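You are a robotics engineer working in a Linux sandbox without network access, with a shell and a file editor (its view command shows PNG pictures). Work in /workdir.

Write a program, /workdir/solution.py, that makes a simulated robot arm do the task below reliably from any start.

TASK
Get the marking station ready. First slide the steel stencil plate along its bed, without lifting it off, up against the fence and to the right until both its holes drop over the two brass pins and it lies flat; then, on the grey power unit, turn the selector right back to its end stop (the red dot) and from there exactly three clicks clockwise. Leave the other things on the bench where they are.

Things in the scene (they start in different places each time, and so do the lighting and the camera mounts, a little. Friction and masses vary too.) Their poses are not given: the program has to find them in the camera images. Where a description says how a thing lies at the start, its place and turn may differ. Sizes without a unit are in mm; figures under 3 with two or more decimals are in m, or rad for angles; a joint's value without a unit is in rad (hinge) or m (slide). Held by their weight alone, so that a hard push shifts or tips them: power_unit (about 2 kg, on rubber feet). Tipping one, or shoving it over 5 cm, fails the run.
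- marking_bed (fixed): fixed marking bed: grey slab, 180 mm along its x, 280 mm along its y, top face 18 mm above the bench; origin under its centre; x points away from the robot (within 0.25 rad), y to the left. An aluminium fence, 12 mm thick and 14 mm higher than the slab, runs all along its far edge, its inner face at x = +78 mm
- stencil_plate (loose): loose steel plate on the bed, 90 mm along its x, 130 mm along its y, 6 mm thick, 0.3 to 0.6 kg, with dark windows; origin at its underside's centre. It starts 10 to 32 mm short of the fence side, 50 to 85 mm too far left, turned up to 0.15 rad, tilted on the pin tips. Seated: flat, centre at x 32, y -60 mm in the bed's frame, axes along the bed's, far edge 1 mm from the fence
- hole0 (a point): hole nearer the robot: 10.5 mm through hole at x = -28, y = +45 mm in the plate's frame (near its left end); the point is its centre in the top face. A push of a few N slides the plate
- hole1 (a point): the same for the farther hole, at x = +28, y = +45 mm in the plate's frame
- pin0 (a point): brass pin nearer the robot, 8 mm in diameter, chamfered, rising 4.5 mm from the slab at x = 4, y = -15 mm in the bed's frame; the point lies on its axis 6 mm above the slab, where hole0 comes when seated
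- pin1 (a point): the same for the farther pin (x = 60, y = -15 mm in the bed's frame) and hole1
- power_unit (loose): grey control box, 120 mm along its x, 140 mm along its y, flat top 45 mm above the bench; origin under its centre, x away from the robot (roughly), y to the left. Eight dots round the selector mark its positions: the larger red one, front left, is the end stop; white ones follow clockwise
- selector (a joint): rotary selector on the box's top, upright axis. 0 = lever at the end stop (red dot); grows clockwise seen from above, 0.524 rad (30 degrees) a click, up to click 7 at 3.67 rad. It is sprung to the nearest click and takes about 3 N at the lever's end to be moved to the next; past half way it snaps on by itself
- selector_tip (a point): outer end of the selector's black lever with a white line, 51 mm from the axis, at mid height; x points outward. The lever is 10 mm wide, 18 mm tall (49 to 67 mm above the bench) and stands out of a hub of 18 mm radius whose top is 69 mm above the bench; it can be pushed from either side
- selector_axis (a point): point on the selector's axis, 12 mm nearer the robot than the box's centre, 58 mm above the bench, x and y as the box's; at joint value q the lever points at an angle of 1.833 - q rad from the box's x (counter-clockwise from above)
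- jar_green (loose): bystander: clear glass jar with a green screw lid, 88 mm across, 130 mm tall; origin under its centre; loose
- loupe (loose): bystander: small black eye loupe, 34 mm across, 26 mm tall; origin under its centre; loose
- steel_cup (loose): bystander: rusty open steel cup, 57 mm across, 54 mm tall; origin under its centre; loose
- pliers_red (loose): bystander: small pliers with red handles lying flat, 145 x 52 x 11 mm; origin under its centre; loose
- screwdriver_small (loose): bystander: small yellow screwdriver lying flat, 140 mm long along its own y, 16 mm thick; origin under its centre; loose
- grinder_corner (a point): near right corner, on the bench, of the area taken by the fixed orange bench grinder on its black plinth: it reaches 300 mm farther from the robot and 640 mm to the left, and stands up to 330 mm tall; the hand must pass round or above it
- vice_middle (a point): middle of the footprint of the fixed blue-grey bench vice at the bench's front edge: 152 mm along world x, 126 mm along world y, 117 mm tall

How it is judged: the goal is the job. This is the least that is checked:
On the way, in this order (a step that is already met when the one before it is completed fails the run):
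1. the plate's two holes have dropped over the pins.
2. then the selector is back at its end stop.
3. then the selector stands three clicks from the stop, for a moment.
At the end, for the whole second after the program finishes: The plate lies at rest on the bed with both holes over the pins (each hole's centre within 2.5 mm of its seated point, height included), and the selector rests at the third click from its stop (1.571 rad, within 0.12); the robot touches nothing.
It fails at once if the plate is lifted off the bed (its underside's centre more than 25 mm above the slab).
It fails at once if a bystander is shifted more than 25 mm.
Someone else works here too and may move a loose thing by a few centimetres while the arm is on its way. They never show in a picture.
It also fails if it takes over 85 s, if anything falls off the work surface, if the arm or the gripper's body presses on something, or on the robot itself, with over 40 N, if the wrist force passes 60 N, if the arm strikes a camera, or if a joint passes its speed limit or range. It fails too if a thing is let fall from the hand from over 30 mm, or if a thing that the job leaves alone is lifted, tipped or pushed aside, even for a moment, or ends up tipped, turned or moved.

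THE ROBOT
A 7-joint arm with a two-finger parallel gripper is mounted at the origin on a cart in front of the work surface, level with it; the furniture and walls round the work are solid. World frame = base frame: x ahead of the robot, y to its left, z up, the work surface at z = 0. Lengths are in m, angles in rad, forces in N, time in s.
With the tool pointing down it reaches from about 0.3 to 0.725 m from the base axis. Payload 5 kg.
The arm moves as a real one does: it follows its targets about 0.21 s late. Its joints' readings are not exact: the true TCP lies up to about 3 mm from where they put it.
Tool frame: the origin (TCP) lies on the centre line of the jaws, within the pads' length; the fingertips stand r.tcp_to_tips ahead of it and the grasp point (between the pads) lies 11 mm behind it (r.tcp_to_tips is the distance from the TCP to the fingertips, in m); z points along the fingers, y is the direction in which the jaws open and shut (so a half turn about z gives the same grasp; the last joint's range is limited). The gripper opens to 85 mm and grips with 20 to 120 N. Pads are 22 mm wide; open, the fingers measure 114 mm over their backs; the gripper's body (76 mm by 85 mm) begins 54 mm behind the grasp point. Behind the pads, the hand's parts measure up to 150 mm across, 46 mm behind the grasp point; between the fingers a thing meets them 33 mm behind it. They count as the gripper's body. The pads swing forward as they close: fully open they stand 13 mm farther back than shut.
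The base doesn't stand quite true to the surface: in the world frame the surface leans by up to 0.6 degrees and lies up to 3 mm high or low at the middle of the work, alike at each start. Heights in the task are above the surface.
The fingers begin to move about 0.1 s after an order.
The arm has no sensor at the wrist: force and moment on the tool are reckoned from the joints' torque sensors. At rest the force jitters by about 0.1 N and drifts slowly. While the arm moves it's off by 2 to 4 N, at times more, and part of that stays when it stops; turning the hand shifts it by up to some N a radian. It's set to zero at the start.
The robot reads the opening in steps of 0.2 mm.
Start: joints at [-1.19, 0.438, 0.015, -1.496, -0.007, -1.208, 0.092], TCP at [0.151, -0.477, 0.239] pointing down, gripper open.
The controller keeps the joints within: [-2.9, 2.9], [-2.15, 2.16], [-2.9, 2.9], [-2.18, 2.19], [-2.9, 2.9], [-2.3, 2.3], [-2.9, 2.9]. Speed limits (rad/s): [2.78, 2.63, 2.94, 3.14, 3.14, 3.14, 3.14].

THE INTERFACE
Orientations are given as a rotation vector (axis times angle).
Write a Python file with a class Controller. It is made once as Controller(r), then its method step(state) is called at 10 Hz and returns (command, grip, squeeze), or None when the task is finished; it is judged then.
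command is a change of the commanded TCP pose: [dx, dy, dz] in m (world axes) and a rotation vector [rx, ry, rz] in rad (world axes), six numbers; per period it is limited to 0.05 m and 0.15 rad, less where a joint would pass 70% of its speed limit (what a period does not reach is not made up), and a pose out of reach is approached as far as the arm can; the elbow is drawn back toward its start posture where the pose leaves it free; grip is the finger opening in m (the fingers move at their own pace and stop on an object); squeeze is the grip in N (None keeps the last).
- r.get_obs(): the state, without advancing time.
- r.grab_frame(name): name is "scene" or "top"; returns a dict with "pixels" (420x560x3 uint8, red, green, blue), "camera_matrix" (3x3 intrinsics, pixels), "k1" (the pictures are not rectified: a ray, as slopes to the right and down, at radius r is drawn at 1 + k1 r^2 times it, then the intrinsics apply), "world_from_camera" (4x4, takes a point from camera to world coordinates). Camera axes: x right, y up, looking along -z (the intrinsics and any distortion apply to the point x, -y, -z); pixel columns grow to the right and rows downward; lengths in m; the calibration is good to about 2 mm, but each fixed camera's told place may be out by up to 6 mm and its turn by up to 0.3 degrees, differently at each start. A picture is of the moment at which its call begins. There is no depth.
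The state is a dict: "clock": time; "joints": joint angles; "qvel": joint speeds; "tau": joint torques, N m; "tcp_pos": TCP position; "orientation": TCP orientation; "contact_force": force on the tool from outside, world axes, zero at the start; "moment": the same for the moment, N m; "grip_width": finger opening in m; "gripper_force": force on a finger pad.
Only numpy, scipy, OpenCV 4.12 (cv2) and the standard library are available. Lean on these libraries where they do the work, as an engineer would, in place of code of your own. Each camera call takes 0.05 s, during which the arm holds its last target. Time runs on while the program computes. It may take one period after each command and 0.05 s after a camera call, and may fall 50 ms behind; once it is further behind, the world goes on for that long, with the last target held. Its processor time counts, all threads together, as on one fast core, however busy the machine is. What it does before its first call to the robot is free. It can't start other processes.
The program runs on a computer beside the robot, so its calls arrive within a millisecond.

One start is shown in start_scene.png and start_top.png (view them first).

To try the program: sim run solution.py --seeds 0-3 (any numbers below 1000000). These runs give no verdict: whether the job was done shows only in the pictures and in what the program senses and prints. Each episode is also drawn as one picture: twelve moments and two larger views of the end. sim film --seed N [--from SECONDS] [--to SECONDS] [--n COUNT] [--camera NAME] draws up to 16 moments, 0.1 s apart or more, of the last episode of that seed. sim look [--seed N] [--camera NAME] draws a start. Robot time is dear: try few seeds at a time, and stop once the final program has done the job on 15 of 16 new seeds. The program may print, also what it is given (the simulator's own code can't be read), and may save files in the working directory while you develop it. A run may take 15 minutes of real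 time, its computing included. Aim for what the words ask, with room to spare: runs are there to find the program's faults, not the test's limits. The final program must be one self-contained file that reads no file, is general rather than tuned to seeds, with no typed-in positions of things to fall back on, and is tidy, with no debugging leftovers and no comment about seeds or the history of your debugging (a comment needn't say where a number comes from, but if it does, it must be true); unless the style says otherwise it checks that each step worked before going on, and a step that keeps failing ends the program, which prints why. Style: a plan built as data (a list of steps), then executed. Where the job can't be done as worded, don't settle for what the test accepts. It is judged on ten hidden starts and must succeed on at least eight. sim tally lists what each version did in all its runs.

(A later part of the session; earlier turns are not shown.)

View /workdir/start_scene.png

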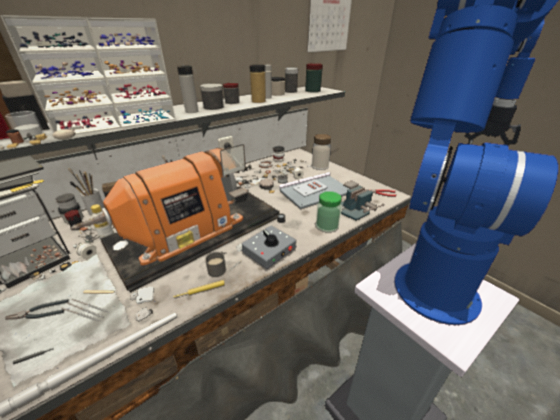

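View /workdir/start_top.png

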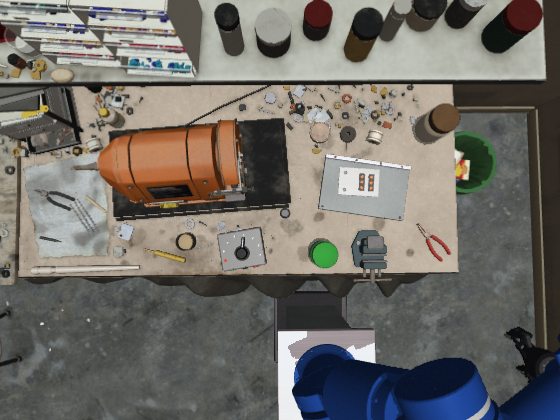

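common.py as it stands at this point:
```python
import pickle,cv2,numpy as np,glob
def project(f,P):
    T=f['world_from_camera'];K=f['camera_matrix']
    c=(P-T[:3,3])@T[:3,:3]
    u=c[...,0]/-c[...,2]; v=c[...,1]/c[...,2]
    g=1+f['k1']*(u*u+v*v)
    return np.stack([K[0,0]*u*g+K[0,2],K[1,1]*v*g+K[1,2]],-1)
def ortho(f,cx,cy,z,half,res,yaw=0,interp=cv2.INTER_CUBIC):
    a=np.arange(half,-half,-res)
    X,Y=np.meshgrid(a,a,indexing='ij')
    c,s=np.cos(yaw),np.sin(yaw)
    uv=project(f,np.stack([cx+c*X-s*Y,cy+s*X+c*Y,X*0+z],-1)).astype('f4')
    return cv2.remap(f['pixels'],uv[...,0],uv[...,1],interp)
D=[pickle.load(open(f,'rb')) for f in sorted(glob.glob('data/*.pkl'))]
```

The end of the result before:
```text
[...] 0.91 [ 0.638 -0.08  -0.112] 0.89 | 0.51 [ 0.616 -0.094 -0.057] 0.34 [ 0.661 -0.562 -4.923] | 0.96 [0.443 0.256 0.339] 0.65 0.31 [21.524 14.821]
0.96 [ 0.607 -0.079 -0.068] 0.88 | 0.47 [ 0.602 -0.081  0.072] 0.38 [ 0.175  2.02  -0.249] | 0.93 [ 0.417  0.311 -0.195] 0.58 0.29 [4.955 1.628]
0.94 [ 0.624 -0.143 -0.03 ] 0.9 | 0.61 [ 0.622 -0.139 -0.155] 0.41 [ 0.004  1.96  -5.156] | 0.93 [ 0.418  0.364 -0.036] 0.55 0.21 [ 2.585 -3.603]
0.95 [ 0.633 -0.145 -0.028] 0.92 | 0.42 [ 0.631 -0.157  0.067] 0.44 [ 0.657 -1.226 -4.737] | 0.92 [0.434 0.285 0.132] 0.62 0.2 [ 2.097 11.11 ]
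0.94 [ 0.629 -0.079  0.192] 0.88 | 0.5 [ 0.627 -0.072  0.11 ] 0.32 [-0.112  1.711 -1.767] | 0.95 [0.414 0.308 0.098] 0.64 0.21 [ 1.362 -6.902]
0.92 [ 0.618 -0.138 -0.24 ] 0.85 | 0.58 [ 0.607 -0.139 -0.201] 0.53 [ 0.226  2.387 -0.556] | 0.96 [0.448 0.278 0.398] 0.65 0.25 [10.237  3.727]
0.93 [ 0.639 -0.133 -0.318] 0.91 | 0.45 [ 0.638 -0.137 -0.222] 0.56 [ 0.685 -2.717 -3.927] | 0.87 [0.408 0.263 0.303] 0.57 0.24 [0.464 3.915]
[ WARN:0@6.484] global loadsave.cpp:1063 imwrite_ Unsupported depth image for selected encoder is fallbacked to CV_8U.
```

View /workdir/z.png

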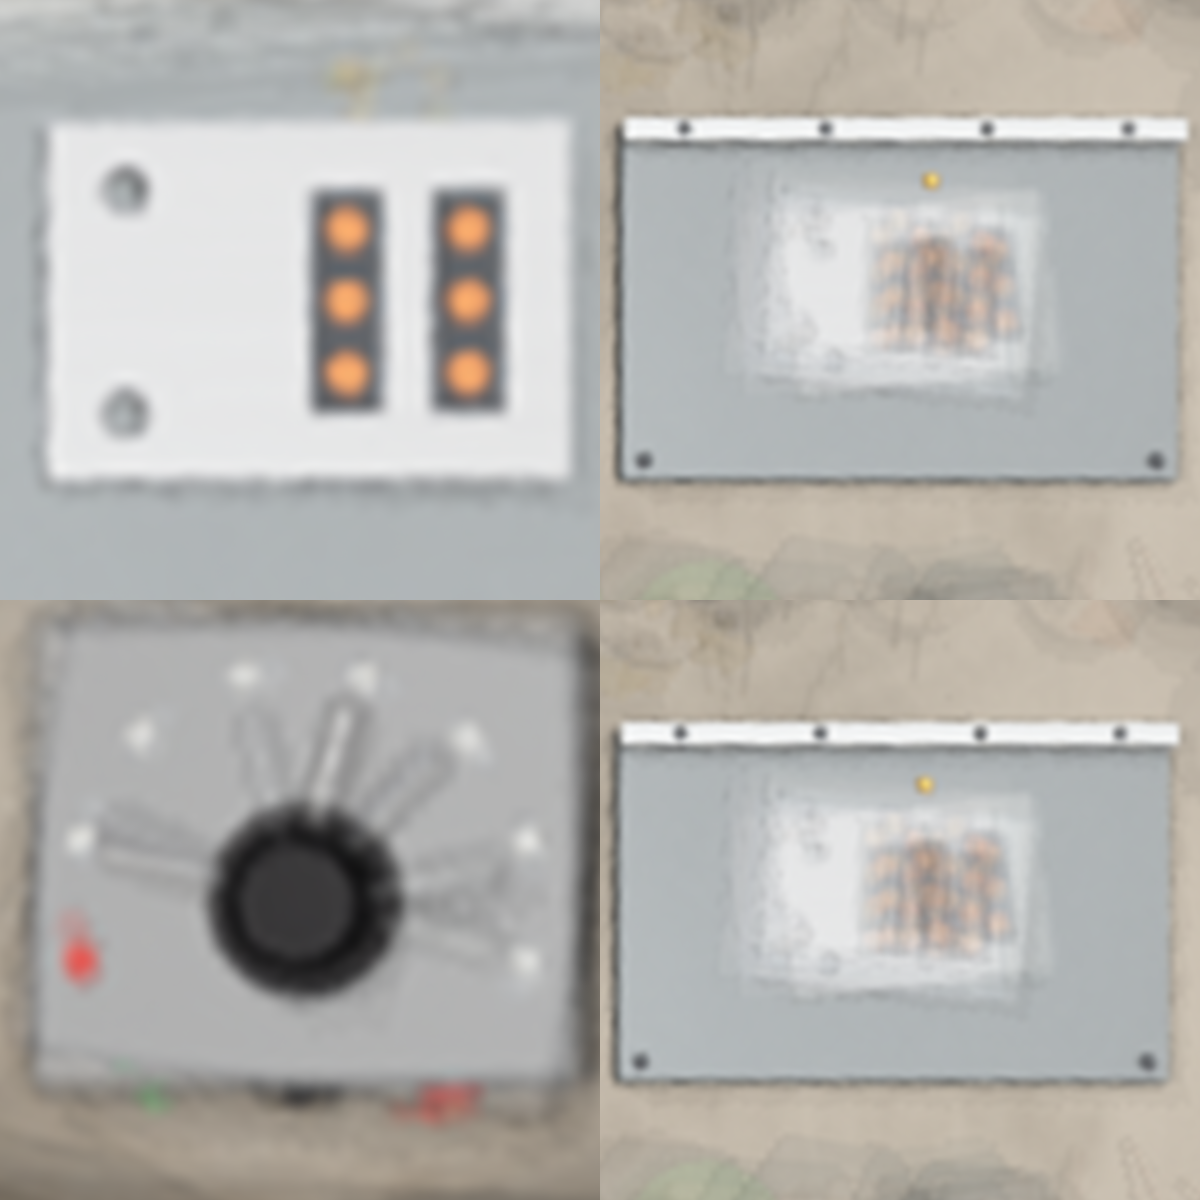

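```bash
cd /workdir; mkdir -p log; cat vis.py > e1.py; cat >> e1.py <<'E'
import pickle
from scipy.spatial.transform import Rotation as Rot
def down(yaw): return Rot.from_euler('z',yaw)*Rot.from_euler('x',np.pi)
class Controller:
    def __init__(s,r):
        s.r=r;s.st=r.get_obs();s.pos=s.st['tcp_pos'].copy();s.ori=Rot.from_rotvec(s.st['orientation']);s.yaw=-1.265;s.grip=.04
        s.g=s.run();s.log=[];s.pics={};s.tag=''
    def step(s,st):
        s.st=st;s.log.append((s.tag,s.pos.copy(),st))
        c=next(s.g,None)
        if c is None: pickle.dump((s.log,s.pics),open('log/e1.pkl','wb'))
        return c
    def go(s,p,yaw):
        o=down(yaw);c=np.r_[p-s.pos,(o*s.ori.inv()).as_rotvec()];s.pos=np.array(p,float);s.ori=o;s.yaw=yaw
        return c,s.grip,40
    def move(s,p,yaw=None,v=.25):
        yaw=s.yaw if yaw is None else yaw
        p0,y0=s.pos.copy(),s.yaw;p=np.array(p)
        n=int(max(np.linalg.norm(p-p0)/v,abs(yaw-y0)/.9)*15)+2
        for i in range(1,n+1):
            t=i/n;t=t*t*(3-2*t);yield s.go(p0+t*(p-p0),y0+t*(yaw-y0))
        yield from s.wait(5)
    def wait(s,n):
        for _ in range(n): yield s.go(s.pos,s.yaw)
    def guard(s,d,v,L,F):
        d=np.array(d,float);f0=s.st['contact_force']
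        for _ in range(int(L/v*10)):
            yield s.go(s.pos+d*v*.1,s.yaw)
            if -(s.st['contact_force']-f0)@d>F: break
        yield from s.wait(6)
    def snap(s,n): s.pics[n]=[s.r.grab_frame(c) for c in('top','scene')]
    def run(s):
        b=np.array([.608,-.194]);a=.052;R=rot2(a)
        W=lambda x,y,z:np.r_[b+R@[x/1e3,y/1e3],z]
        s.tag='go';yield from s.move(W(-72,21,.2),a);s.snap('h1')
        yield from s.move(W(-72,21,.045));s.snap('h2')
        s.tag='z';yield from s.guard([0,0,-1],.01,.03,6)
        z=s.st['tcp_pos'][2]+.002
        s.tag='up';yield from s.move(np.r_[s.pos[:2],z])
        s.tag='px';yield from s.guard(np.r_[R[:,0],0],.012,.07,12);s.snap('px')
        s.tag='mv';yield from s.move(s.pos-np.r_[R[:,0],0]*.008);yield from s.move(s.pos+[0,0,.03])
        yield from s.move(W(30,115,z+.03),a-np.pi/2);s.snap('h3');yield from s.move(W(30,115,z))
        s.tag='py';yield from s.guard(np.r_[-R[:,1],0],.012,.112,12);s.snap('py')
        s.tag='mv';yield from s.move(s.pos+np.r_[R[:,1],0]*.008);yield from s.move(np.r_[s.pos[:2],.2]);s.snap('h4')
        yield from s.move([.35,-.25,.22],-1);s.snap('v1')
        yield from s.move([.38,0,.22],0);s.snap('v2')
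        s.grip=.02
        yield from s.move([.415,.307,.2],0);s.snap('b1')
        yield from s.move([.415,.307,.1],0);s.snap('b2')
        s.grip=0
        yield from s.move([.415,.307,.1],1.57);s.snap('b3')
E
sim run e1.py --seeds 3; ls pics
python3 -c "
import pickle,numpy as np,cv2
np.set_printoptions(precision=1,suppress=True,linewidth=200)
L,P=pickle.load(open('log/e1.pkl','rb'))
for i,(t,c,s) in enumerate(L):
  if t in('z','up','px','py') or i%5==0: print(t,round(s['clock'],1),c*1e3,(s['tcp_pos']-c)*1e3,s['contact_force'])
print(list(P))
im=[np.vstack([v[0]['pixels'][60:360,130:500],v[1]['pixels'][0:300,130:500]]) for v in P.values()];im+=[im[0]*0]
cv2.imwrite('z.png',np.vstack([np.hstack(im[:6]),np.hstack(im[6:12])])[...,::-1])
"
```

View /workdir/z.png

```text
seed 3: ran (45.0 s)
  peaks (forces smoothed over 0.04 s; joint_speed as a share of its limit): {'wrist_N': 52.26, 'joint_speed': 0.27}
seed 3 drawn, picture: /workdir/pics/film_13_3.png
1 run
film_13_3.png
 0.0 [ 150.5 -476.4  238.8] [0. 0. 0.] [0. 0. 0.]
go 0.5 [ 177.3 -455.6  236.1] [-17.7 -12.2   1.9] [-0.8 -2.7 -1.2]
go 1.0 [ 244.7 -403.   229.3] [-29.1 -23.5   3.6] [-1.  -1.4 -1.9]
go 1.5 [ 333.4 -333.9  220.3] [-35.7 -28.9   4.6] [-1.8 -1.3 -0.6]
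go 2.0 [ 424.1 -263.2  211.2] [-37.3 -26.5   7.1] [-1.5 -1.3 -1.1]
go 2.5 [ 497.4 -206.1  203.8] [-25.7 -21.2   4.5] [-0.7  0.2 -0.9]
go 3.0 [ 533.8 -177.7  200.1] [-9.9 -8.3  1.5] [-1.7 -1.3 -2.3]
go 3.5 [ 535.  -176.8  200. ] [-0.1 -1.4  1. ] [-0.7 -1.6 -1.5]
go 4.1 [ 535.  -176.8  153.4] [ 2.6 -1.4 33. ] [-1.  -1.1  0.5]
go 4.6 [ 535.  -176.8   58.5] [ 0.4  0.3 34.9] [-0.6  0.2 -0.6]
go 5.1 [ 535.  -176.8   45. ] [ 0.  -0.9  2.1] [ 0.  -1.  -1.5]
z 5.5 [ 535.  -176.8   44. ] [-2.3  0.   0.6] [-0.6 -1.3 -1.7]
z 5.6 [ 535.  -176.8   43. ] [-1.9  0.2  1.3] [-0.2 -0.7 -2.1]
z 5.7 [ 535.  -176.8   42. ] [-0.7 -0.1  2.1] [-0.2 -0.5 -1.1]
z 5.8 [ 535.  -176.8   41. ] [-0.4 -0.3  2.3] [ 0.3 -1.1 -1. ]
z 5.9 [ 535.  -176.8   40. ] [-0.4 -0.3  2.3] [-0.7 -0.6 -2.2]
z 6.0 [ 535.  -176.8   39. ] [-0.3 -0.3  2.3] [-1.  -0.  -1.9]
z 6.1 [ 535.  -176.8   38. ] [-0.1 -0.3  2.4] [-0.8  0.7 -1.6]
z 6.2 [ 535.  -176.8   37. ] [ 0.  -0.3  2.5] [-0.9  0.1 -0.8]
z 6.3 [ 535.  -176.8   36. ] [ 0.  -0.3  2.5] [-0.2 -0.8 -0.1]
z 6.4 [ 535.  -176.8   35. ] [ 0.  -0.3  2.5] [-1.3 -0.  -1. ]
z 6.5 [ 535.  -176.8   34. ] [ 0.  -0.3  2.5] [-1.2 -0.  -0.5]
z 6.6 [ 535.  -176.8   33. ] [ 0.  -0.3  2.5] [-1.   0.5  0.2]
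z 6.7 [ 535.  -176.8   32. ] [ 0.  -0.3  2.5] [-1.4  0.1  0.2]
z 6.8 [ 535.  -176.8   31. ] [ 0.  -0.4  2.5] [-2.  -0.2 -0.8]
z 6.9 [ 535.  -176.8   30. ] [ 0.1 -0.3  2.5] [-2.2 -0.  -1.1]
z 7.0 [ 535.  -176.8   29. ] [ 0.  -0.3  2.5] [-2.5 -0.9 -0.4]
z 7.1 [ 535.  -176.8   28. ] [ 0.  -0.3  2.5] [-2.1 -2.2 -1.1]
z 7.2 [ 535.  -176.8   27. ] [ 0.  -0.3  2.5] [-0.8 -1.1 -0.8]
z 7.3 [ 535.  -176.8   26. ] [ 0.1 -0.3  2.5] [-1.8 -1.2 -1.8]
z 7.4 [ 535.  -176.8   25. ] [ 0.1 -0.3  2.5] [-2.  -0.9 -1.6]
z 7.5 [ 535.  -176.8   24. ] [ 0.  -0.3  2.5] [-1.6 -1.4 -2.2]
z 7.6 [ 535.  -176.8   23. ] [ 0.  -0.4  2.5] [-0.9 -1.6 -1.4]
z 7.7 [ 535.  -176.8   22. ] [ 0.1 -0.3  2.5] [-0.7 -0.6 -0.7]
z 7.8 [ 535.  -176.8   21. ] [ 0.1 -0.3  2.5] [-1.1 -0.6 -1.8]
z 7.9 [ 535.  -176.8   20. ] [ 0.1 -0.4  2.7] [-4.1  2.4 18. ]
z 8.0 [ 535.  -176.8   20. ] [ 0.1 -0.4  2.6] [-11.2   7.3  34.7]
z 8.1 [ 535.  -176.8   20. ] [ 0.1 -0.4  2.5] [-12.2   7.6  40.5]
z 8.2 [ 535.  -176.8   20. ] [ 0.1 -0.4  2.5] [-13.6   8.6  44.9]
z 8.3 [ 535.  -176.8   20. ] [ 0.1 -0.4  2.5] [-13.9   8.9  46.1]
z 8.4 [ 535.  -176.8   20. ] [ 0.1 -0.4  2.5] [-14.4   9.   47. ]
z 8.5 [ 535.  -176.8   20. ] [ 0.1 -0.4  2.5] [-15.    9.3  47.4]
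up 8.6 [ 535.  -176.8   22.3] [ 0.1 -0.4  0.3] [-15.    9.1  44.3]
up 8.7 [ 535.  -176.8   24.5] [ 0.1 -0.4 -1.9] [-12.9   6.7  32.3]
up 8.8 [ 535.  -176.8   24.5] [ 0.1 -0.4 -1.9] [-12.1   5.1  21.6]
up 8.9 [ 535.  -176.8   24.5] [ 0.1 -0.4 -1.9] [-10.1   3.4  11.4]
up 9.0 [ 535.  -176.8   24.5] [ 0.4 -0.5 -1.7] [-0.9 -0.3 -2. ]
up 9.1 [ 535.  -176.8   24.5] [ 1.2 -0.4 -1.4] [-1.4 -0.  -1.9]
up 9.2 [ 535.  -176.8   24.5] [ 1.3 -0.4 -1.2] [-2.  -0.4 -1.7]
px 9.3 [ 536.2 -176.7   24.5] [-0.4 -0.5 -1.1] [-2.3  0.5 -1.4]
px 9.4 [ 537.4 -176.6   24.5] [-1.7 -0.5 -0.6] [-2.1 -0.4 -2.6]
px 9.5 [ 538.6 -176.6   24.5] [-1.7 -0.6  0.3] [-1.3 -0.8 -0.8]
px 9.6 [ 539.8 -176.5   24.5] [-1.4 -0.7  1.3] [-1.8 -0.3 -1.5]
px 9.7 [ 541.  -176.5   24.5] [-1.1 -0.9  2.4] [-1.8 -0.7 -1. ]
px 9.8 [ 542.2 -176.4   24.5] [-0.9 -1.   3. ] [-1.3 -0.6 -1.2]
px 9.9 [ 543.4 -176.3   24.5] [-1.4 -1.   2.2] [-1.7 -0.9 -1.4]
px 10.0 [ 544.6 -176.3   24.5] [-2.2 -0.9  1.2] [-1.2 -0.3 -0.5]
px 10.1 [ 545.8 -176.2   24.5] [-2.6 -0.9  0.6] [-1.2  0.3 -1.8]
px 10.2 [ 547.  -176.1   24.5] [-2.6 -1.1  0.6] [-1.6 -1.  -1.5]
px 10.3 [ 548.2 -176.1   24.5] [-2.7 -1.2  0.7] [-1.9 -1.5 -1.7]
px 10.4 [ 549.4 -176.    24.5] [-2.8 -1.3  0.8] [-2.2 -0.3 -2.9]
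px 10.5 [ 550.6 -176.    24.5] [-3.1 -1.4  0.7] [-3.7 -0.8 -0.9]
px 10.6 [ 551.8 -175.9   24.5] [-3.2 -1.6  0.7] [-3.   0.1 -1.8]
px 10.7 [ 553.  -175.8   24.5] [-3.3 -2.1  0.8] [-1.8 -0.9 -2.9]
px 10.8 [ 554.2 -175.8   24.5] [-3.2 -2.   0.7] [-2.1 -1.5 -1.7]
px 10.9 [ 555.4 -175.7   24.5] [-2.6 -1.1  0.6] [-2.4 -0.8 -0.6]
px 11.0 [ 556.6 -175.6   24.5] [-2.4 -0.6  0.6] [-2.1 -1.  -1.3]
px 11.1 [ 557.8 -175.6   24.5] [-2.4 -0.6  0.6] [-1.8 -1.  -1.9]
px 11.2 [ 559.  -175.5   24.5] [-2.4 -0.6  0.5] [-1.8 -1.  -1.6]
px 11.3 [ 560.2 -175.5   24.5] [-2.4 -0.6  0.5] [-2.6 -1.7 -2.9]
px 11.4 [ 561.4 -175.4   24.5] [-2.3 -0.5  0.5] [-2.9 -1.1 -2.3]
px 11.5 [ 562.6 -175.3   24.5] [-2.3 -0.5  0.5] [-3.3 -0.6 -3.1]
px 11.6 [ 563.8 -175.3   24.5] [-2.4 -0.4  0.5] [-3.2 -0.6 -2.2]
px 11.7 [ 565.  -175.2   24.5] [-2.3 -0.5  0.5] [-3.3 -1.2 -2.9]
px 11.8 [ 566.2 -175.1   24.5] [-2.3 -0.5  0.5] [-2.7 -1.4 -2.8]
px 11.9 [ 567.4 -175.1   24.5] [-2.3 -0.4  0.5] [-2.3 -0.2 -3. ]
px 12.0 [ 568.6 -175.    24.5] [-2.4 -0.4  0.5] [-2.4 -0.2 -2.7]
px 12.1 [ 569.8 -175.    24.5] [-2.4 -0.4  0.5] [-2.4 -0.6 -2.7]
px 12.2 [ 571.  -174.9   24.5] [-2.4 -0.4  0.5] [-2.3 -0.  -2.6]
px 12.3 [ 572.2 -174.8   24.5] [-2.3 -0.4  0.5] [-2.3 -0.8 -2.6]
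px 12.4 [ 573.4 -174.8   24.5] [-2.3 -0.4  0.5] [-2.6 -1.3 -1.3]
px 12.5 [ 574.6 -174.7   24.5] [-2.3 -0.5  0.5] [-3.1 -0.3 -2.9]
px 12.6 [ 575.8 -174.7   24.5] [-2.3 -0.5  0.5] [-2.   0.4 -2.9]
px 12.7 [ 576.9 -174.6   24.5] [-2.3 -0.5  0.5] [-3.4 -1.1 -2.9]
px 12.8 [ 578.1 -174.5   24.5] [-2.3 -0.4  0.5] [-3.8 -0.4 -1.6]
px 12.9 [ 579.3 -174.5   24.5] [-2.3 -0.5  0.5] [-3.4  0.3 -2.9]
px 13.0 [ 580.5 -174.4   24.5] [-2.3 -0.5  0.5] [-3.  -0.4 -3.5]
px 13.1 [ 581.7 -174.3   24.5] [-2.3 -0.4  0.5] [-2.7  0.2 -2.9]
px 13.2 [ 582.9 -174.3   24.5] [-2.3 -0.5  0.5] [-2.3 -0.4 -2.5]
px 13.3 [ 584.1 -174.2   24.5] [-2.3 -0.5  0.5] [-2.9 -0.1 -3.1]
px 13.4 [ 585.3 -174.2   24.5] [-2.3 -0.5  0.5] [-2.1 -0.3 -3.4]
px 13.5 [ 586.5 -174.1   24.5] [-2.8 -0.4  0.5] [-6.2  0.2 -0.4]
px 13.6 [ 587.7 -174.    24.5] [-3.9 -0.5  0.3] [-10.8   1.1   2.4]
px 13.7 [ 588.9 -174.    24.5] [-5.  -0.5  0.2] [-15.5   2.    6.8]
px 13.8 [ 588.9 -174.    24.5] [-4.9 -0.6  0.1] [-21.8   2.3  11.2]
px 13.9 [ 588.9 -174.    24.5] [-4.8 -0.6  0. ] [-24.4   2.7  13.9]
px 14.0 [ 588.9 -174.    24.5] [-4.8 -0.6  0. ] [-25.    2.9  14.4]
px 14.1 [ 588.9 -174.    24.5] [-4.8 -0.6  0. ] [-25.4   2.9  13.7]
px 14.2 [ 588.9 -174.    24.5] [-4.8 -0.6  0.1] [-25.5   2.8  13.7]
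px 14.3 [ 588.9 -174.    24.5] [-4.8 -0.5  0.1] [-25.6   2.6  13.5]
mv 14.8 [ 580.9 -174.4   24.5] [ 2.5  0.5 -2. ] [-1.  -3.3 13.6]
mv 15.3 [ 580.9 -174.4   46.7] [  2.1   1.1 -22.9] [-1.9 -0.6 -2.8]
mv 15.8 [ 580.9 -174.4   54.5] [-0.3  2.3 -0.3] [ 0.9 -1.1 -0.5]
mv 16.3 [ 583.8 -169.    54.5] [-1.9 -6.6  2.1] [-1.4 -0.9 -1.4]
mv 16.8 [ 593.4 -150.8   54.5] [ -3.4 -11.    3.8] [-1.4 -1.3 -2.7]
mv 17.3 [ 606.5 -126.    54.5] [ -4.4 -13.    3.8] [-1.9 -0.3 -1.4]
mv 17.8 [ 619.6 -101.2   54.5] [ -3.9 -12.3   3.8] [-0.2 -0.8 -0.4]
mv 18.3 [629.2 -83.   54.5] [-2.1 -8.8  3.8] [ 1.3  0.  -2.3]
mv 18.8 [632.  -77.6  54.5] [-0.2 -6.6  4.3] [ 0.8 -0.9 -2.1]
mv 19.4 [632.  -77.6  46.7] [-2.8 -0.1  4.7] [-0.1 -1.7 -0.6]
mv 19.9 [632.  -77.6  24.5] [-0.7 -0.2  1.5] [ 1.5 -0.4 -0.7]
py 20.2 [632.  -78.8  24.5] [-1.1  0.9 -1.6] [-0.8 -1.7 -0.6]
py 20.3 [632.1 -80.   24.5] [-1.6  1.8 -2.5] [-1.6 -0.9 -1.7]
py 20.4 [632.2 -81.2  24.5] [-1.4  2.7 -2.6] [-2.8  1.4  0.8]
py 20.5 [632.2 -82.4  24.5] [-1.4  2.3 -2.2] [ 0.2 -0.4 -2.9]
py 20.6 [632.3 -83.6  24.5] [-1.2  1.9 -1.4] [ 0.5 -1.1 -1.9]
py 20.7 [632.4 -84.8  24.5] [-0.7  2.  -0.5] [-1.2  0.4 -1.9]
py 20.8 [632.4 -86.   24.5] [-0.3  2.1  0.1] [-1.   0.1 -3.2]
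py 20.9 [632.5 -87.2  24.5] [-0.2  2.2  0.3] [ 0.1  0.1 -3. ]
py 21.0 [632.5 -88.4  24.5] [-0.   2.1  0.4] [-0.2  0.7 -2. ]
py 21.1 [632.6 -89.6  24.5] [0.  2.1 0.4] [-1.3  0.4 -1.5]
py 21.2 [632.7 -90.8  24.5] [0.1 2.1 0.5] [-1.   0.6 -0.7]
py 21.3 [632.7 -92.   24.5] [0.2 2.  0.5] [-1.2  0.   0.7]
py 21.4 [632.8 -93.2  24.5] [0.3 2.1 0.5] [-0.4 -0.6 -0.7]
py 21.5 [632.9 -94.4  24.5] [0.4 2.  0.5] [-1.   0.3 -0.9]
py 21.6 [632.9 -95.6  24.5] [0.5 2.  0.5] [-2.5  0.3 -0.4]
py 21.7 [633.  -96.8  24.5] [0.6 2.  0.5] [-1.8  0.6  0.2]
py 21.8 [633.  -98.   24.5] [0.7 2.  0.5] [-1.7  1.3  1. ]
py 21.9 [633.1 -99.2  24.5] [0.9 2.  0.5] [-2.1  1.2  0.6]
py 22.0 [ 633.2 -100.4   24.5] [1.  2.  0.5] [-2.4  1.4 -0.1]
py 22.1 [ 633.2 -101.6   24.5] [1.2 2.  0.5] [-3.3  1.6  0.2]
py 22.2 [ 633.3 -102.8   24.5] [0.7 2.  0.5] [0.  0.5 0.9]
py 22.3 [ 633.4 -104.    24.5] [0.4 2.1 0.5] [1.3 1.7 1.4]
py 22.4 [ 633.4 -105.2   24.5] [0.1 2.1 0.5] [-0.4  1.6  1.5]
py 22.5 [ 633.5 -106.4   24.5] [-0.1  2.1  0.4] [-0.1  0.6  2.2]
py 22.6 [ 633.5 -107.6   24.5] [-0.3  2.1  0.4] [ 0.1  1.  -0.2]
py 22.7 [ 633.6 -108.8   24.5] [-0.6  2.1  0.2] [-0.2  1.  -0.5]
py 22.8 [ 633.7 -110.    24.5] [-0.8  2.1  0.1] [ 0.2  1.7 -0.6]
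py 22.9 [ 633.7 -111.2   24.5] [-1.   2.2  0.1] [ 0.7  1.2 -0.2]
py 23.0 [ 633.8 -112.3   24.5] [-1.3  2.2 -0. ] [ 1.5  0.6 -0.2]
py 23.1 [ 633.9 -113.5   24.5] [-1.5  2.3 -0.2] [ 1.2  0.9 -0.4]
py 23.2 [ 633.9 -114.7   24.5] [-1.7  2.3 -0.2] [ 0.7  2.2 -0.4]
py 23.3 [ 634.  -115.9   24.5] [-1.   2.1  0.3] [ 1.2  1.1 -2.6]
py 23.4 [ 634.  -117.1   24.5] [-0.4  2.   0.7] [-0.2 -0.9 -3.1]
py 23.5 [ 634.1 -118.3   24.5] [-0.1  2.   0.9] [ 0.3  0.4 -2.9]
py 23.6 [ 634.2 -119.5   24.5] [0. 2. 1.] [-0.   0.2 -2.7]
py 23.7 [ 634.2 -120.7   24.5] [0.2 2.  1.2] [-0.6  1.5 -1.7]
py 23.8 [ 634.3 -121.9   24.5] [0.3 2.  1.4] [-1.1  0.7 -1.5]
py 23.9 [ 634.4 -123.1   24.5] [0.4 2.  1.5] [-1.1  0.5 -0.8]
py 24.0 [ 634.4 -124.3   24.5] [0.5 2.  1.7] [-0.5  0.7 -0.7]
py 24.1 [ 634.5 -125.5   24.5] [0.6 1.9 1.9] [ 0.3  0.9 -1.5]
py 24.2 [ 634.5 -126.7   24.5] [0.6 1.9 2.1] [-1.7  1.1 -0.8]
py 24.3 [ 634.6 -127.9   24.5] [0.8 1.9 2.3] [-1.4  1.8 -0.9]
py 24.4 [ 634.7 -129.1   24.5] [0.9 1.8 2.5] [-0.5  1.1 -0.8]
py 24.5 [ 634.7 -130.3   24.5] [0.9 1.8 2.7] [ 0.3  0.  -0.8]
py 24.6 [ 634.8 -131.5   24.5] [0.6 1.9 1.9] [0.5 0.1 0.2]
py 24.7 [ 634.9 -132.7   24.5] [0.2 2.  0.9] [-0.3  0.1 -0.6]
py 24.8 [ 634.9 -133.9   24.5] [-0.   2.   0.5] [-0.1  0.1 -1.8]
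py 24.9 [ 635.  -135.1   24.5] [-0.   2.   0.5] [-0.3  0.7 -0.8]
py 25.0 [ 635.  -136.3   24.5] [-0.   2.   0.6] [-0.3  1.6 -0.6]
py 25.1 [ 635.1 -137.5   24.5] [-0.   2.   0.6] [-0.9  1.6 -0.7]
py 25.2 [ 635.2 -138.7   24.5] [-0.1  2.   0.5] [-0.7  1.3 -0.9]
py 25.3 [ 635.2 -139.9   24.5] [-0.1  2.   0.5] [ 0.4  0.5 -2. ]
py 25.4 [ 635.3 -141.1   24.5] [-0.1  2.1  0.4] [-0.5  0.1 -2.2]
py 25.5 [ 635.4 -142.3   24.5] [-0.1  2.   0.5] [-0.1  0.3 -2.6]
py 25.6 [ 635.4 -143.5   24.5] [-0.1  2.   0.5] [ 0.1 -0.3 -3.5]
py 25.7 [ 635.5 -144.7   24.5] [-0.1  2.   0.5] [ 0.  -1.  -1.7]
py 25.8 [ 635.5 -145.9   24.5] [-0.1  2.1  0.5] [ 0.1  0.1 -2. ]
py 25.9 [ 635.6 -147.1   24.5] [-0.1  2.   0.5] [-0.  -0.4 -1.5]
py 26.0 [ 635.7 -148.3   24.5] [-0.1  2.   0.5] [ 0.1  0.5 -3.9]
py 26.1 [ 635.7 -149.5   24.5] [-0.1  2.   0.5] [ 0.2  1.1 -2.8]
py 26.2 [ 635.8 -150.7   24.5] [-0.1  2.   0.5] [ 0.1  0.7 -2.9]
py 26.3 [ 635.8 -151.9   24.5] [-0.1  2.   0.5] [-0.7  0.5 -3.2]
py 26.4 [ 635.9 -153.1   24.5] [-0.1  2.   0.5] [-0.  -0.1 -2.2]
py 26.5 [ 636.  -154.3   24.5] [-0.1  2.1  0.5] [ 0.1  1.2 -2.9]
py 26.6 [ 636.  -155.5   24.5] [-0.1  2.   0.5] [ 0.4  0.3 -1.9]
py 26.7 [ 636.1 -156.7   24.5] [-0.1  2.   0.5] [ 0.  -0.2 -2.6]
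py 26.8 [ 636.2 -157.9   24.5] [-0.1  2.1  0.5] [-0.3 -1.1 -2.7]
py 26.9 [ 636.2 -159.1   24.5] [-0.1  2.   0.5] [ 0.5 -1.  -1.9]
py 27.0 [ 636.3 -160.3   24.5] [-0.1  2.   0.5] [ 0.7  0.2 -2.4]
py 27.1 [ 636.3 -161.5   24.5] [-0.1  2.   0.5] [ 0.2 -0.1 -2.2]
py 27.2 [ 636.4 -162.7   24.5] [-0.1  2.1  0.5] [ 0.4 -0.9 -2.8]
py 27.3 [ 636.5 -163.9   24.5] [-0.1  2.   0.5] [-0.8 -1.1 -3.1]
py 27.4 [ 636.5 -165.1   24.5] [-0.1  2.   0.5] [-0.5 -0.6 -3. ]
py 27.5 [ 636.6 -166.3   24.5] [-0.1  2.   0.5] [-1.4  0.  -2.9]
py 27.6 [ 636.7 -167.5   24.5] [-0.   1.9  0.6] [-0.3 -1.1 -2.9]
py 27.7 [ 636.7 -168.7   24.5] [-0.   1.8  0.7] [ 0.3 -2.2 -2.6]
py 27.8 [ 636.8 -169.9   24.5] [-0.   1.9  0.6] [-0.8 -1.1 -2.5]
py 27.9 [ 636.8 -171.1   24.5] [-0.1  2.3  0.5] [-0.3 -0.8 -0.1]
py 28.0 [ 636.9 -172.3   24.5] [-0.   3.   0.5] [-0.9  4.5  1.8]
py 28.1 [ 637.  -173.5   24.5] [-0.   4.1  0.4] [-3.   8.7  3.8]
py 28.2 [ 637.  -174.7   24.5] [-0.   5.1  0.3] [-3.6 13.   6.3]
py 28.3 [ 637.  -174.7   24.5] [0.  5.  0.3] [-4.2 17.1  8.7]
py 28.4 [ 637.  -174.7   24.5] [0.1 4.9 0.2] [-4.7 19.1 10.4]
py 28.5 [ 637.  -174.7   24.5] [0.1 4.9 0.2] [-5.  19.9 10.5]
py 28.6 [ 637.  -174.7   24.5] [0.1 4.9 0.2] [-4.8 19.8 10.5]
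py 28.7 [ 637.  -174.7   24.5] [0.1 4.9 0.2] [-4.8 19.9 10.8]
py 28.8 [ 637.  -174.7   24.5] [0.1 4.9 0.2] [-4.9 19.8 11.1]
mv 29.0 [ 636.8 -170.7   24.5] [0.3 0.9 0.2] [-4.9 19.5 11.4]
mv 29.5 [ 636.6 -166.7   24.5] [-0.4 -2.  -0.7] [ 1.2 -0.6 -1.2]
mv 30.0 [ 636.6 -166.7   70. ] [ -2.2  -0.6 -32.8] [ 1.1 -1.5 -2.1]
mv 30.5 [ 636.6 -166.7  172.6] [ -0.6  -1.1 -37.7] [-1.3 -1.1 -2.6]
mv 31.0 [ 636.6 -166.7  200. ] [ 0.4  1.1 -1.9] [ 0.1 -0.4 -1.1]
mv 31.6 [ 627.8 -169.3  200.6] [8.8 1.8 0.9] [-0.1 -1.3 -1.1]
mv 32.1 [ 548.6 -192.3  206.1] [38.9 13.  -1.4] [ 0.3 -1.2 -1.4]
mv 32.6 [ 438.  -224.4  213.9] [45.9 14.1 -0.9] [ 0.1 -2.1 -0.9]
mv 33.1 [ 358.9 -247.4  219.4] [27.1  8.1  0.8] [ 0.2 -1.6 -0.9]
mv 33.6 [ 350. -250.  220.] [ 1.1 -0.5  1.4] [-0.4 -0.3 -2.1]
mv 34.2 [ 352.2 -231.5  220. ] [ -1.5 -15.2   0.3] [-0.4 -1.6 -1.1]
mv 34.7 [ 362.5 -145.7  220. ] [ -3.8 -37.2   0.7] [-0.  -0.9  0. ]
mv 35.2 [374.3 -47.2 220. ] [ -4.  -36.5   1. ] [-0.6 -0.6  0.1]
mv 35.7 [380.   0. 220.] [ -1.7 -10.2   1. ] [-1.  -1.1  0.3]
mv 36.2 [380.   0. 220.] [ 0.4 -2.1  0.7] [-2.5 -0.7 -1.8]
mv 36.8 [385.5  48.  216.9] [ -3.  -28.    2.4] [-1.5  0.4 -0.5]
mv 37.3 [397.5 153.5 210. ] [ -5.4 -47.3   3.7] [-0.5 -0.8 -0.8]
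mv 37.8 [409.5 259.  203.1] [ -3.2 -41.    3.4] [-1.  -0.4 -1.1]
mv 38.3 [415. 307. 200.] [ -1.  -11.3   0.9] [-0.  -0.3 -1.4]
mv 38.8 [415. 307. 200.] [ 0.9 -1.2  1.1] [-1.7 -0.8 -1.8]
mv 39.4 [415.  307.  131.6] [ 1.1  0.  36.3] [-1.6 -1.3 -1.2]
mv 39.9 [415. 307. 100.] [-0.4 -0.7  3.1] [-2.6 -1.  -0.6]
mv 40.5 [415. 307. 100.] [-1.1 -1.3 -0.1] [-1.  -2.  -1.6]
mv 41.0 [415. 307. 100.] [ 0.2 -0.6 -0.4] [-1.9 -1.5 -1.1]
mv 41.5 [415. 307. 100.] [-0.4 -0.4 -3.1] [-3.1 -1.3 -2. ]
mv 42.0 [415. 307. 100.] [-0.6 -0.4 -3.1] [-1.7 -1.5 -2.2]
mv 42.5 [415. 307. 100.] [-0.7 -0.3 -3.2] [-1.4 -1.5 -1.7]
mv 43.0 [415. 307. 100.] [-0.7 -0.2 -3.2] [-1.4 -1.7 -2.4]
mv 43.5 [415. 307. 100.] [-0.5 -1.5 -0. ] [-1.  -1.8 -1.3]
['h1', 'h2', 'px', 'h3', 'py', 'h4', 'v1', 'v2', 'b1', 'b2', 'b3']
```

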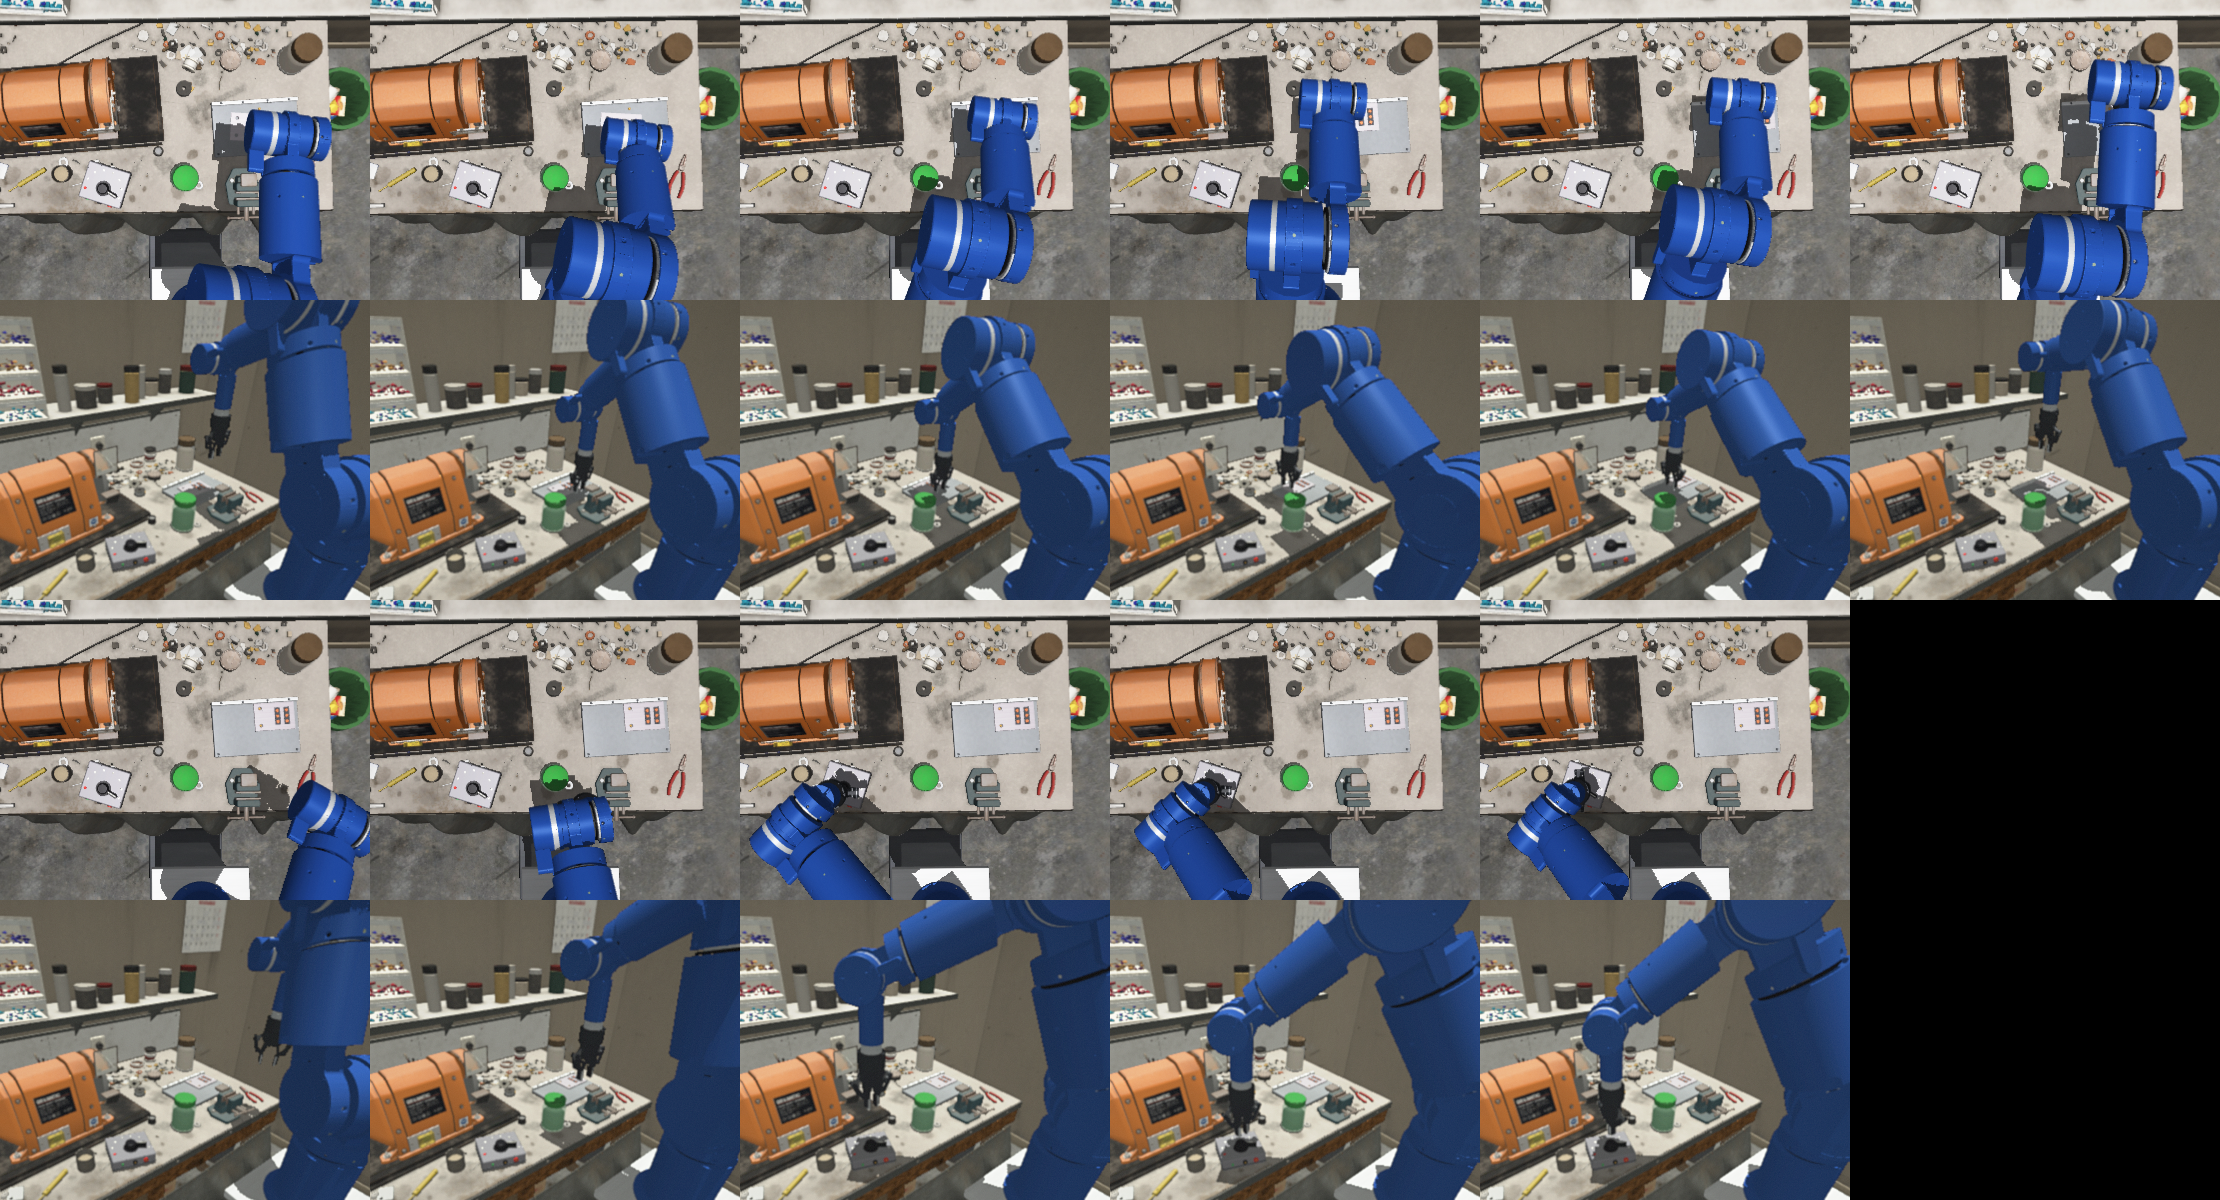

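```bash
cd /workdir; python3 -c "
from common import *
L=[]
for i,z in ((10,0.0),(10,.1),(10,.2)):
    im=ortho(D[i]['top'][0],.55,.25,z,.25,.00083)[:600,:600].copy()
    for x in np.arange(.35,.8,.05):
        r=int((.8-x)/.00083);cv2.line(im,(0,r),(600,r),(0,255,255),1);cv2.putText(im,'%.2f'%x,(540,r),0,.5,(0,0,255),2)
    L.append(im)
Lg,P=pickle.load(open('log/e1.pkl','rb'))
M=[cv2.resize(P[k][1]['pixels'][130:290,190:350],(600,600),interpolation=cv2.INTER_CUBIC) for k in('b1','b2','b3')]
cv2.imwrite('z.png',np.vstack([np.hstack(L),np.hstack(M)])[...,::-1])
for t,c,s in Lg[::25]: print(s['clock'].__round__(1),s['joints'].round(2),s['grip_width'])
"
```

View /workdir/z.png

```text
0.0 [-1.19  0.44  0.02 -1.5  -0.01 -1.21  0.09] 0.08547
2.5 [-0.56  0.45  0.28 -1.56 -0.13 -1.14 -0.09] 0.03993
5.1 [-0.34  0.77  0.15 -1.54 -0.14 -0.84 -0.19] 0.03993
7.7 [-0.3   0.82  0.08 -1.52 -0.08 -0.8  -0.23] 0.03993
10.2 [-0.28  0.84  0.06 -1.48 -0.06 -0.82 -0.24] 0.03993
12.7 [-0.27  0.89  0.08 -1.37 -0.08 -0.89 -0.22] 0.03993
15.3 [-0.27  0.9   0.1  -1.33 -0.1  -0.91 -0.21] 0.03993
17.8 [-0.08  0.93 -0.07 -1.18  0.07 -1.02  0.83] 0.03993
20.4 [-0.06  0.99  0.01 -1.17 -0.01 -0.99  1.47] 0.03993
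22.9 [-0.15  0.97  0.09 -1.17 -0.09 -1.    1.47] 0.03993
25.4 [-0.21  0.98  0.13 -1.15 -0.13 -1.01  1.45] 0.03993
27.9 [-0.27  1.    0.15 -1.12 -0.15 -1.04  1.41] 0.03993
30.5 [-0.27  0.86  0.17 -1.04 -0.15 -1.25  1.41] 0.03993
33.1 [-0.5   0.35  0.05 -1.69 -0.02 -1.1   0.62] 0.03993
35.7 [-0.05  0.15  0.16 -1.95 -0.03 -1.04  0.16] 0.03993
38.3 [ 0.57  0.45  0.2  -1.59 -0.09 -1.11  0.79] 0.019965
41.0 [ 0.66  0.62  0.09 -1.65 -0.07 -0.87  0.65] 0.0
43.5 [ 0.55  0.58  0.24 -1.71 -0.17 -0.87 -0.7 ] 0.0
```

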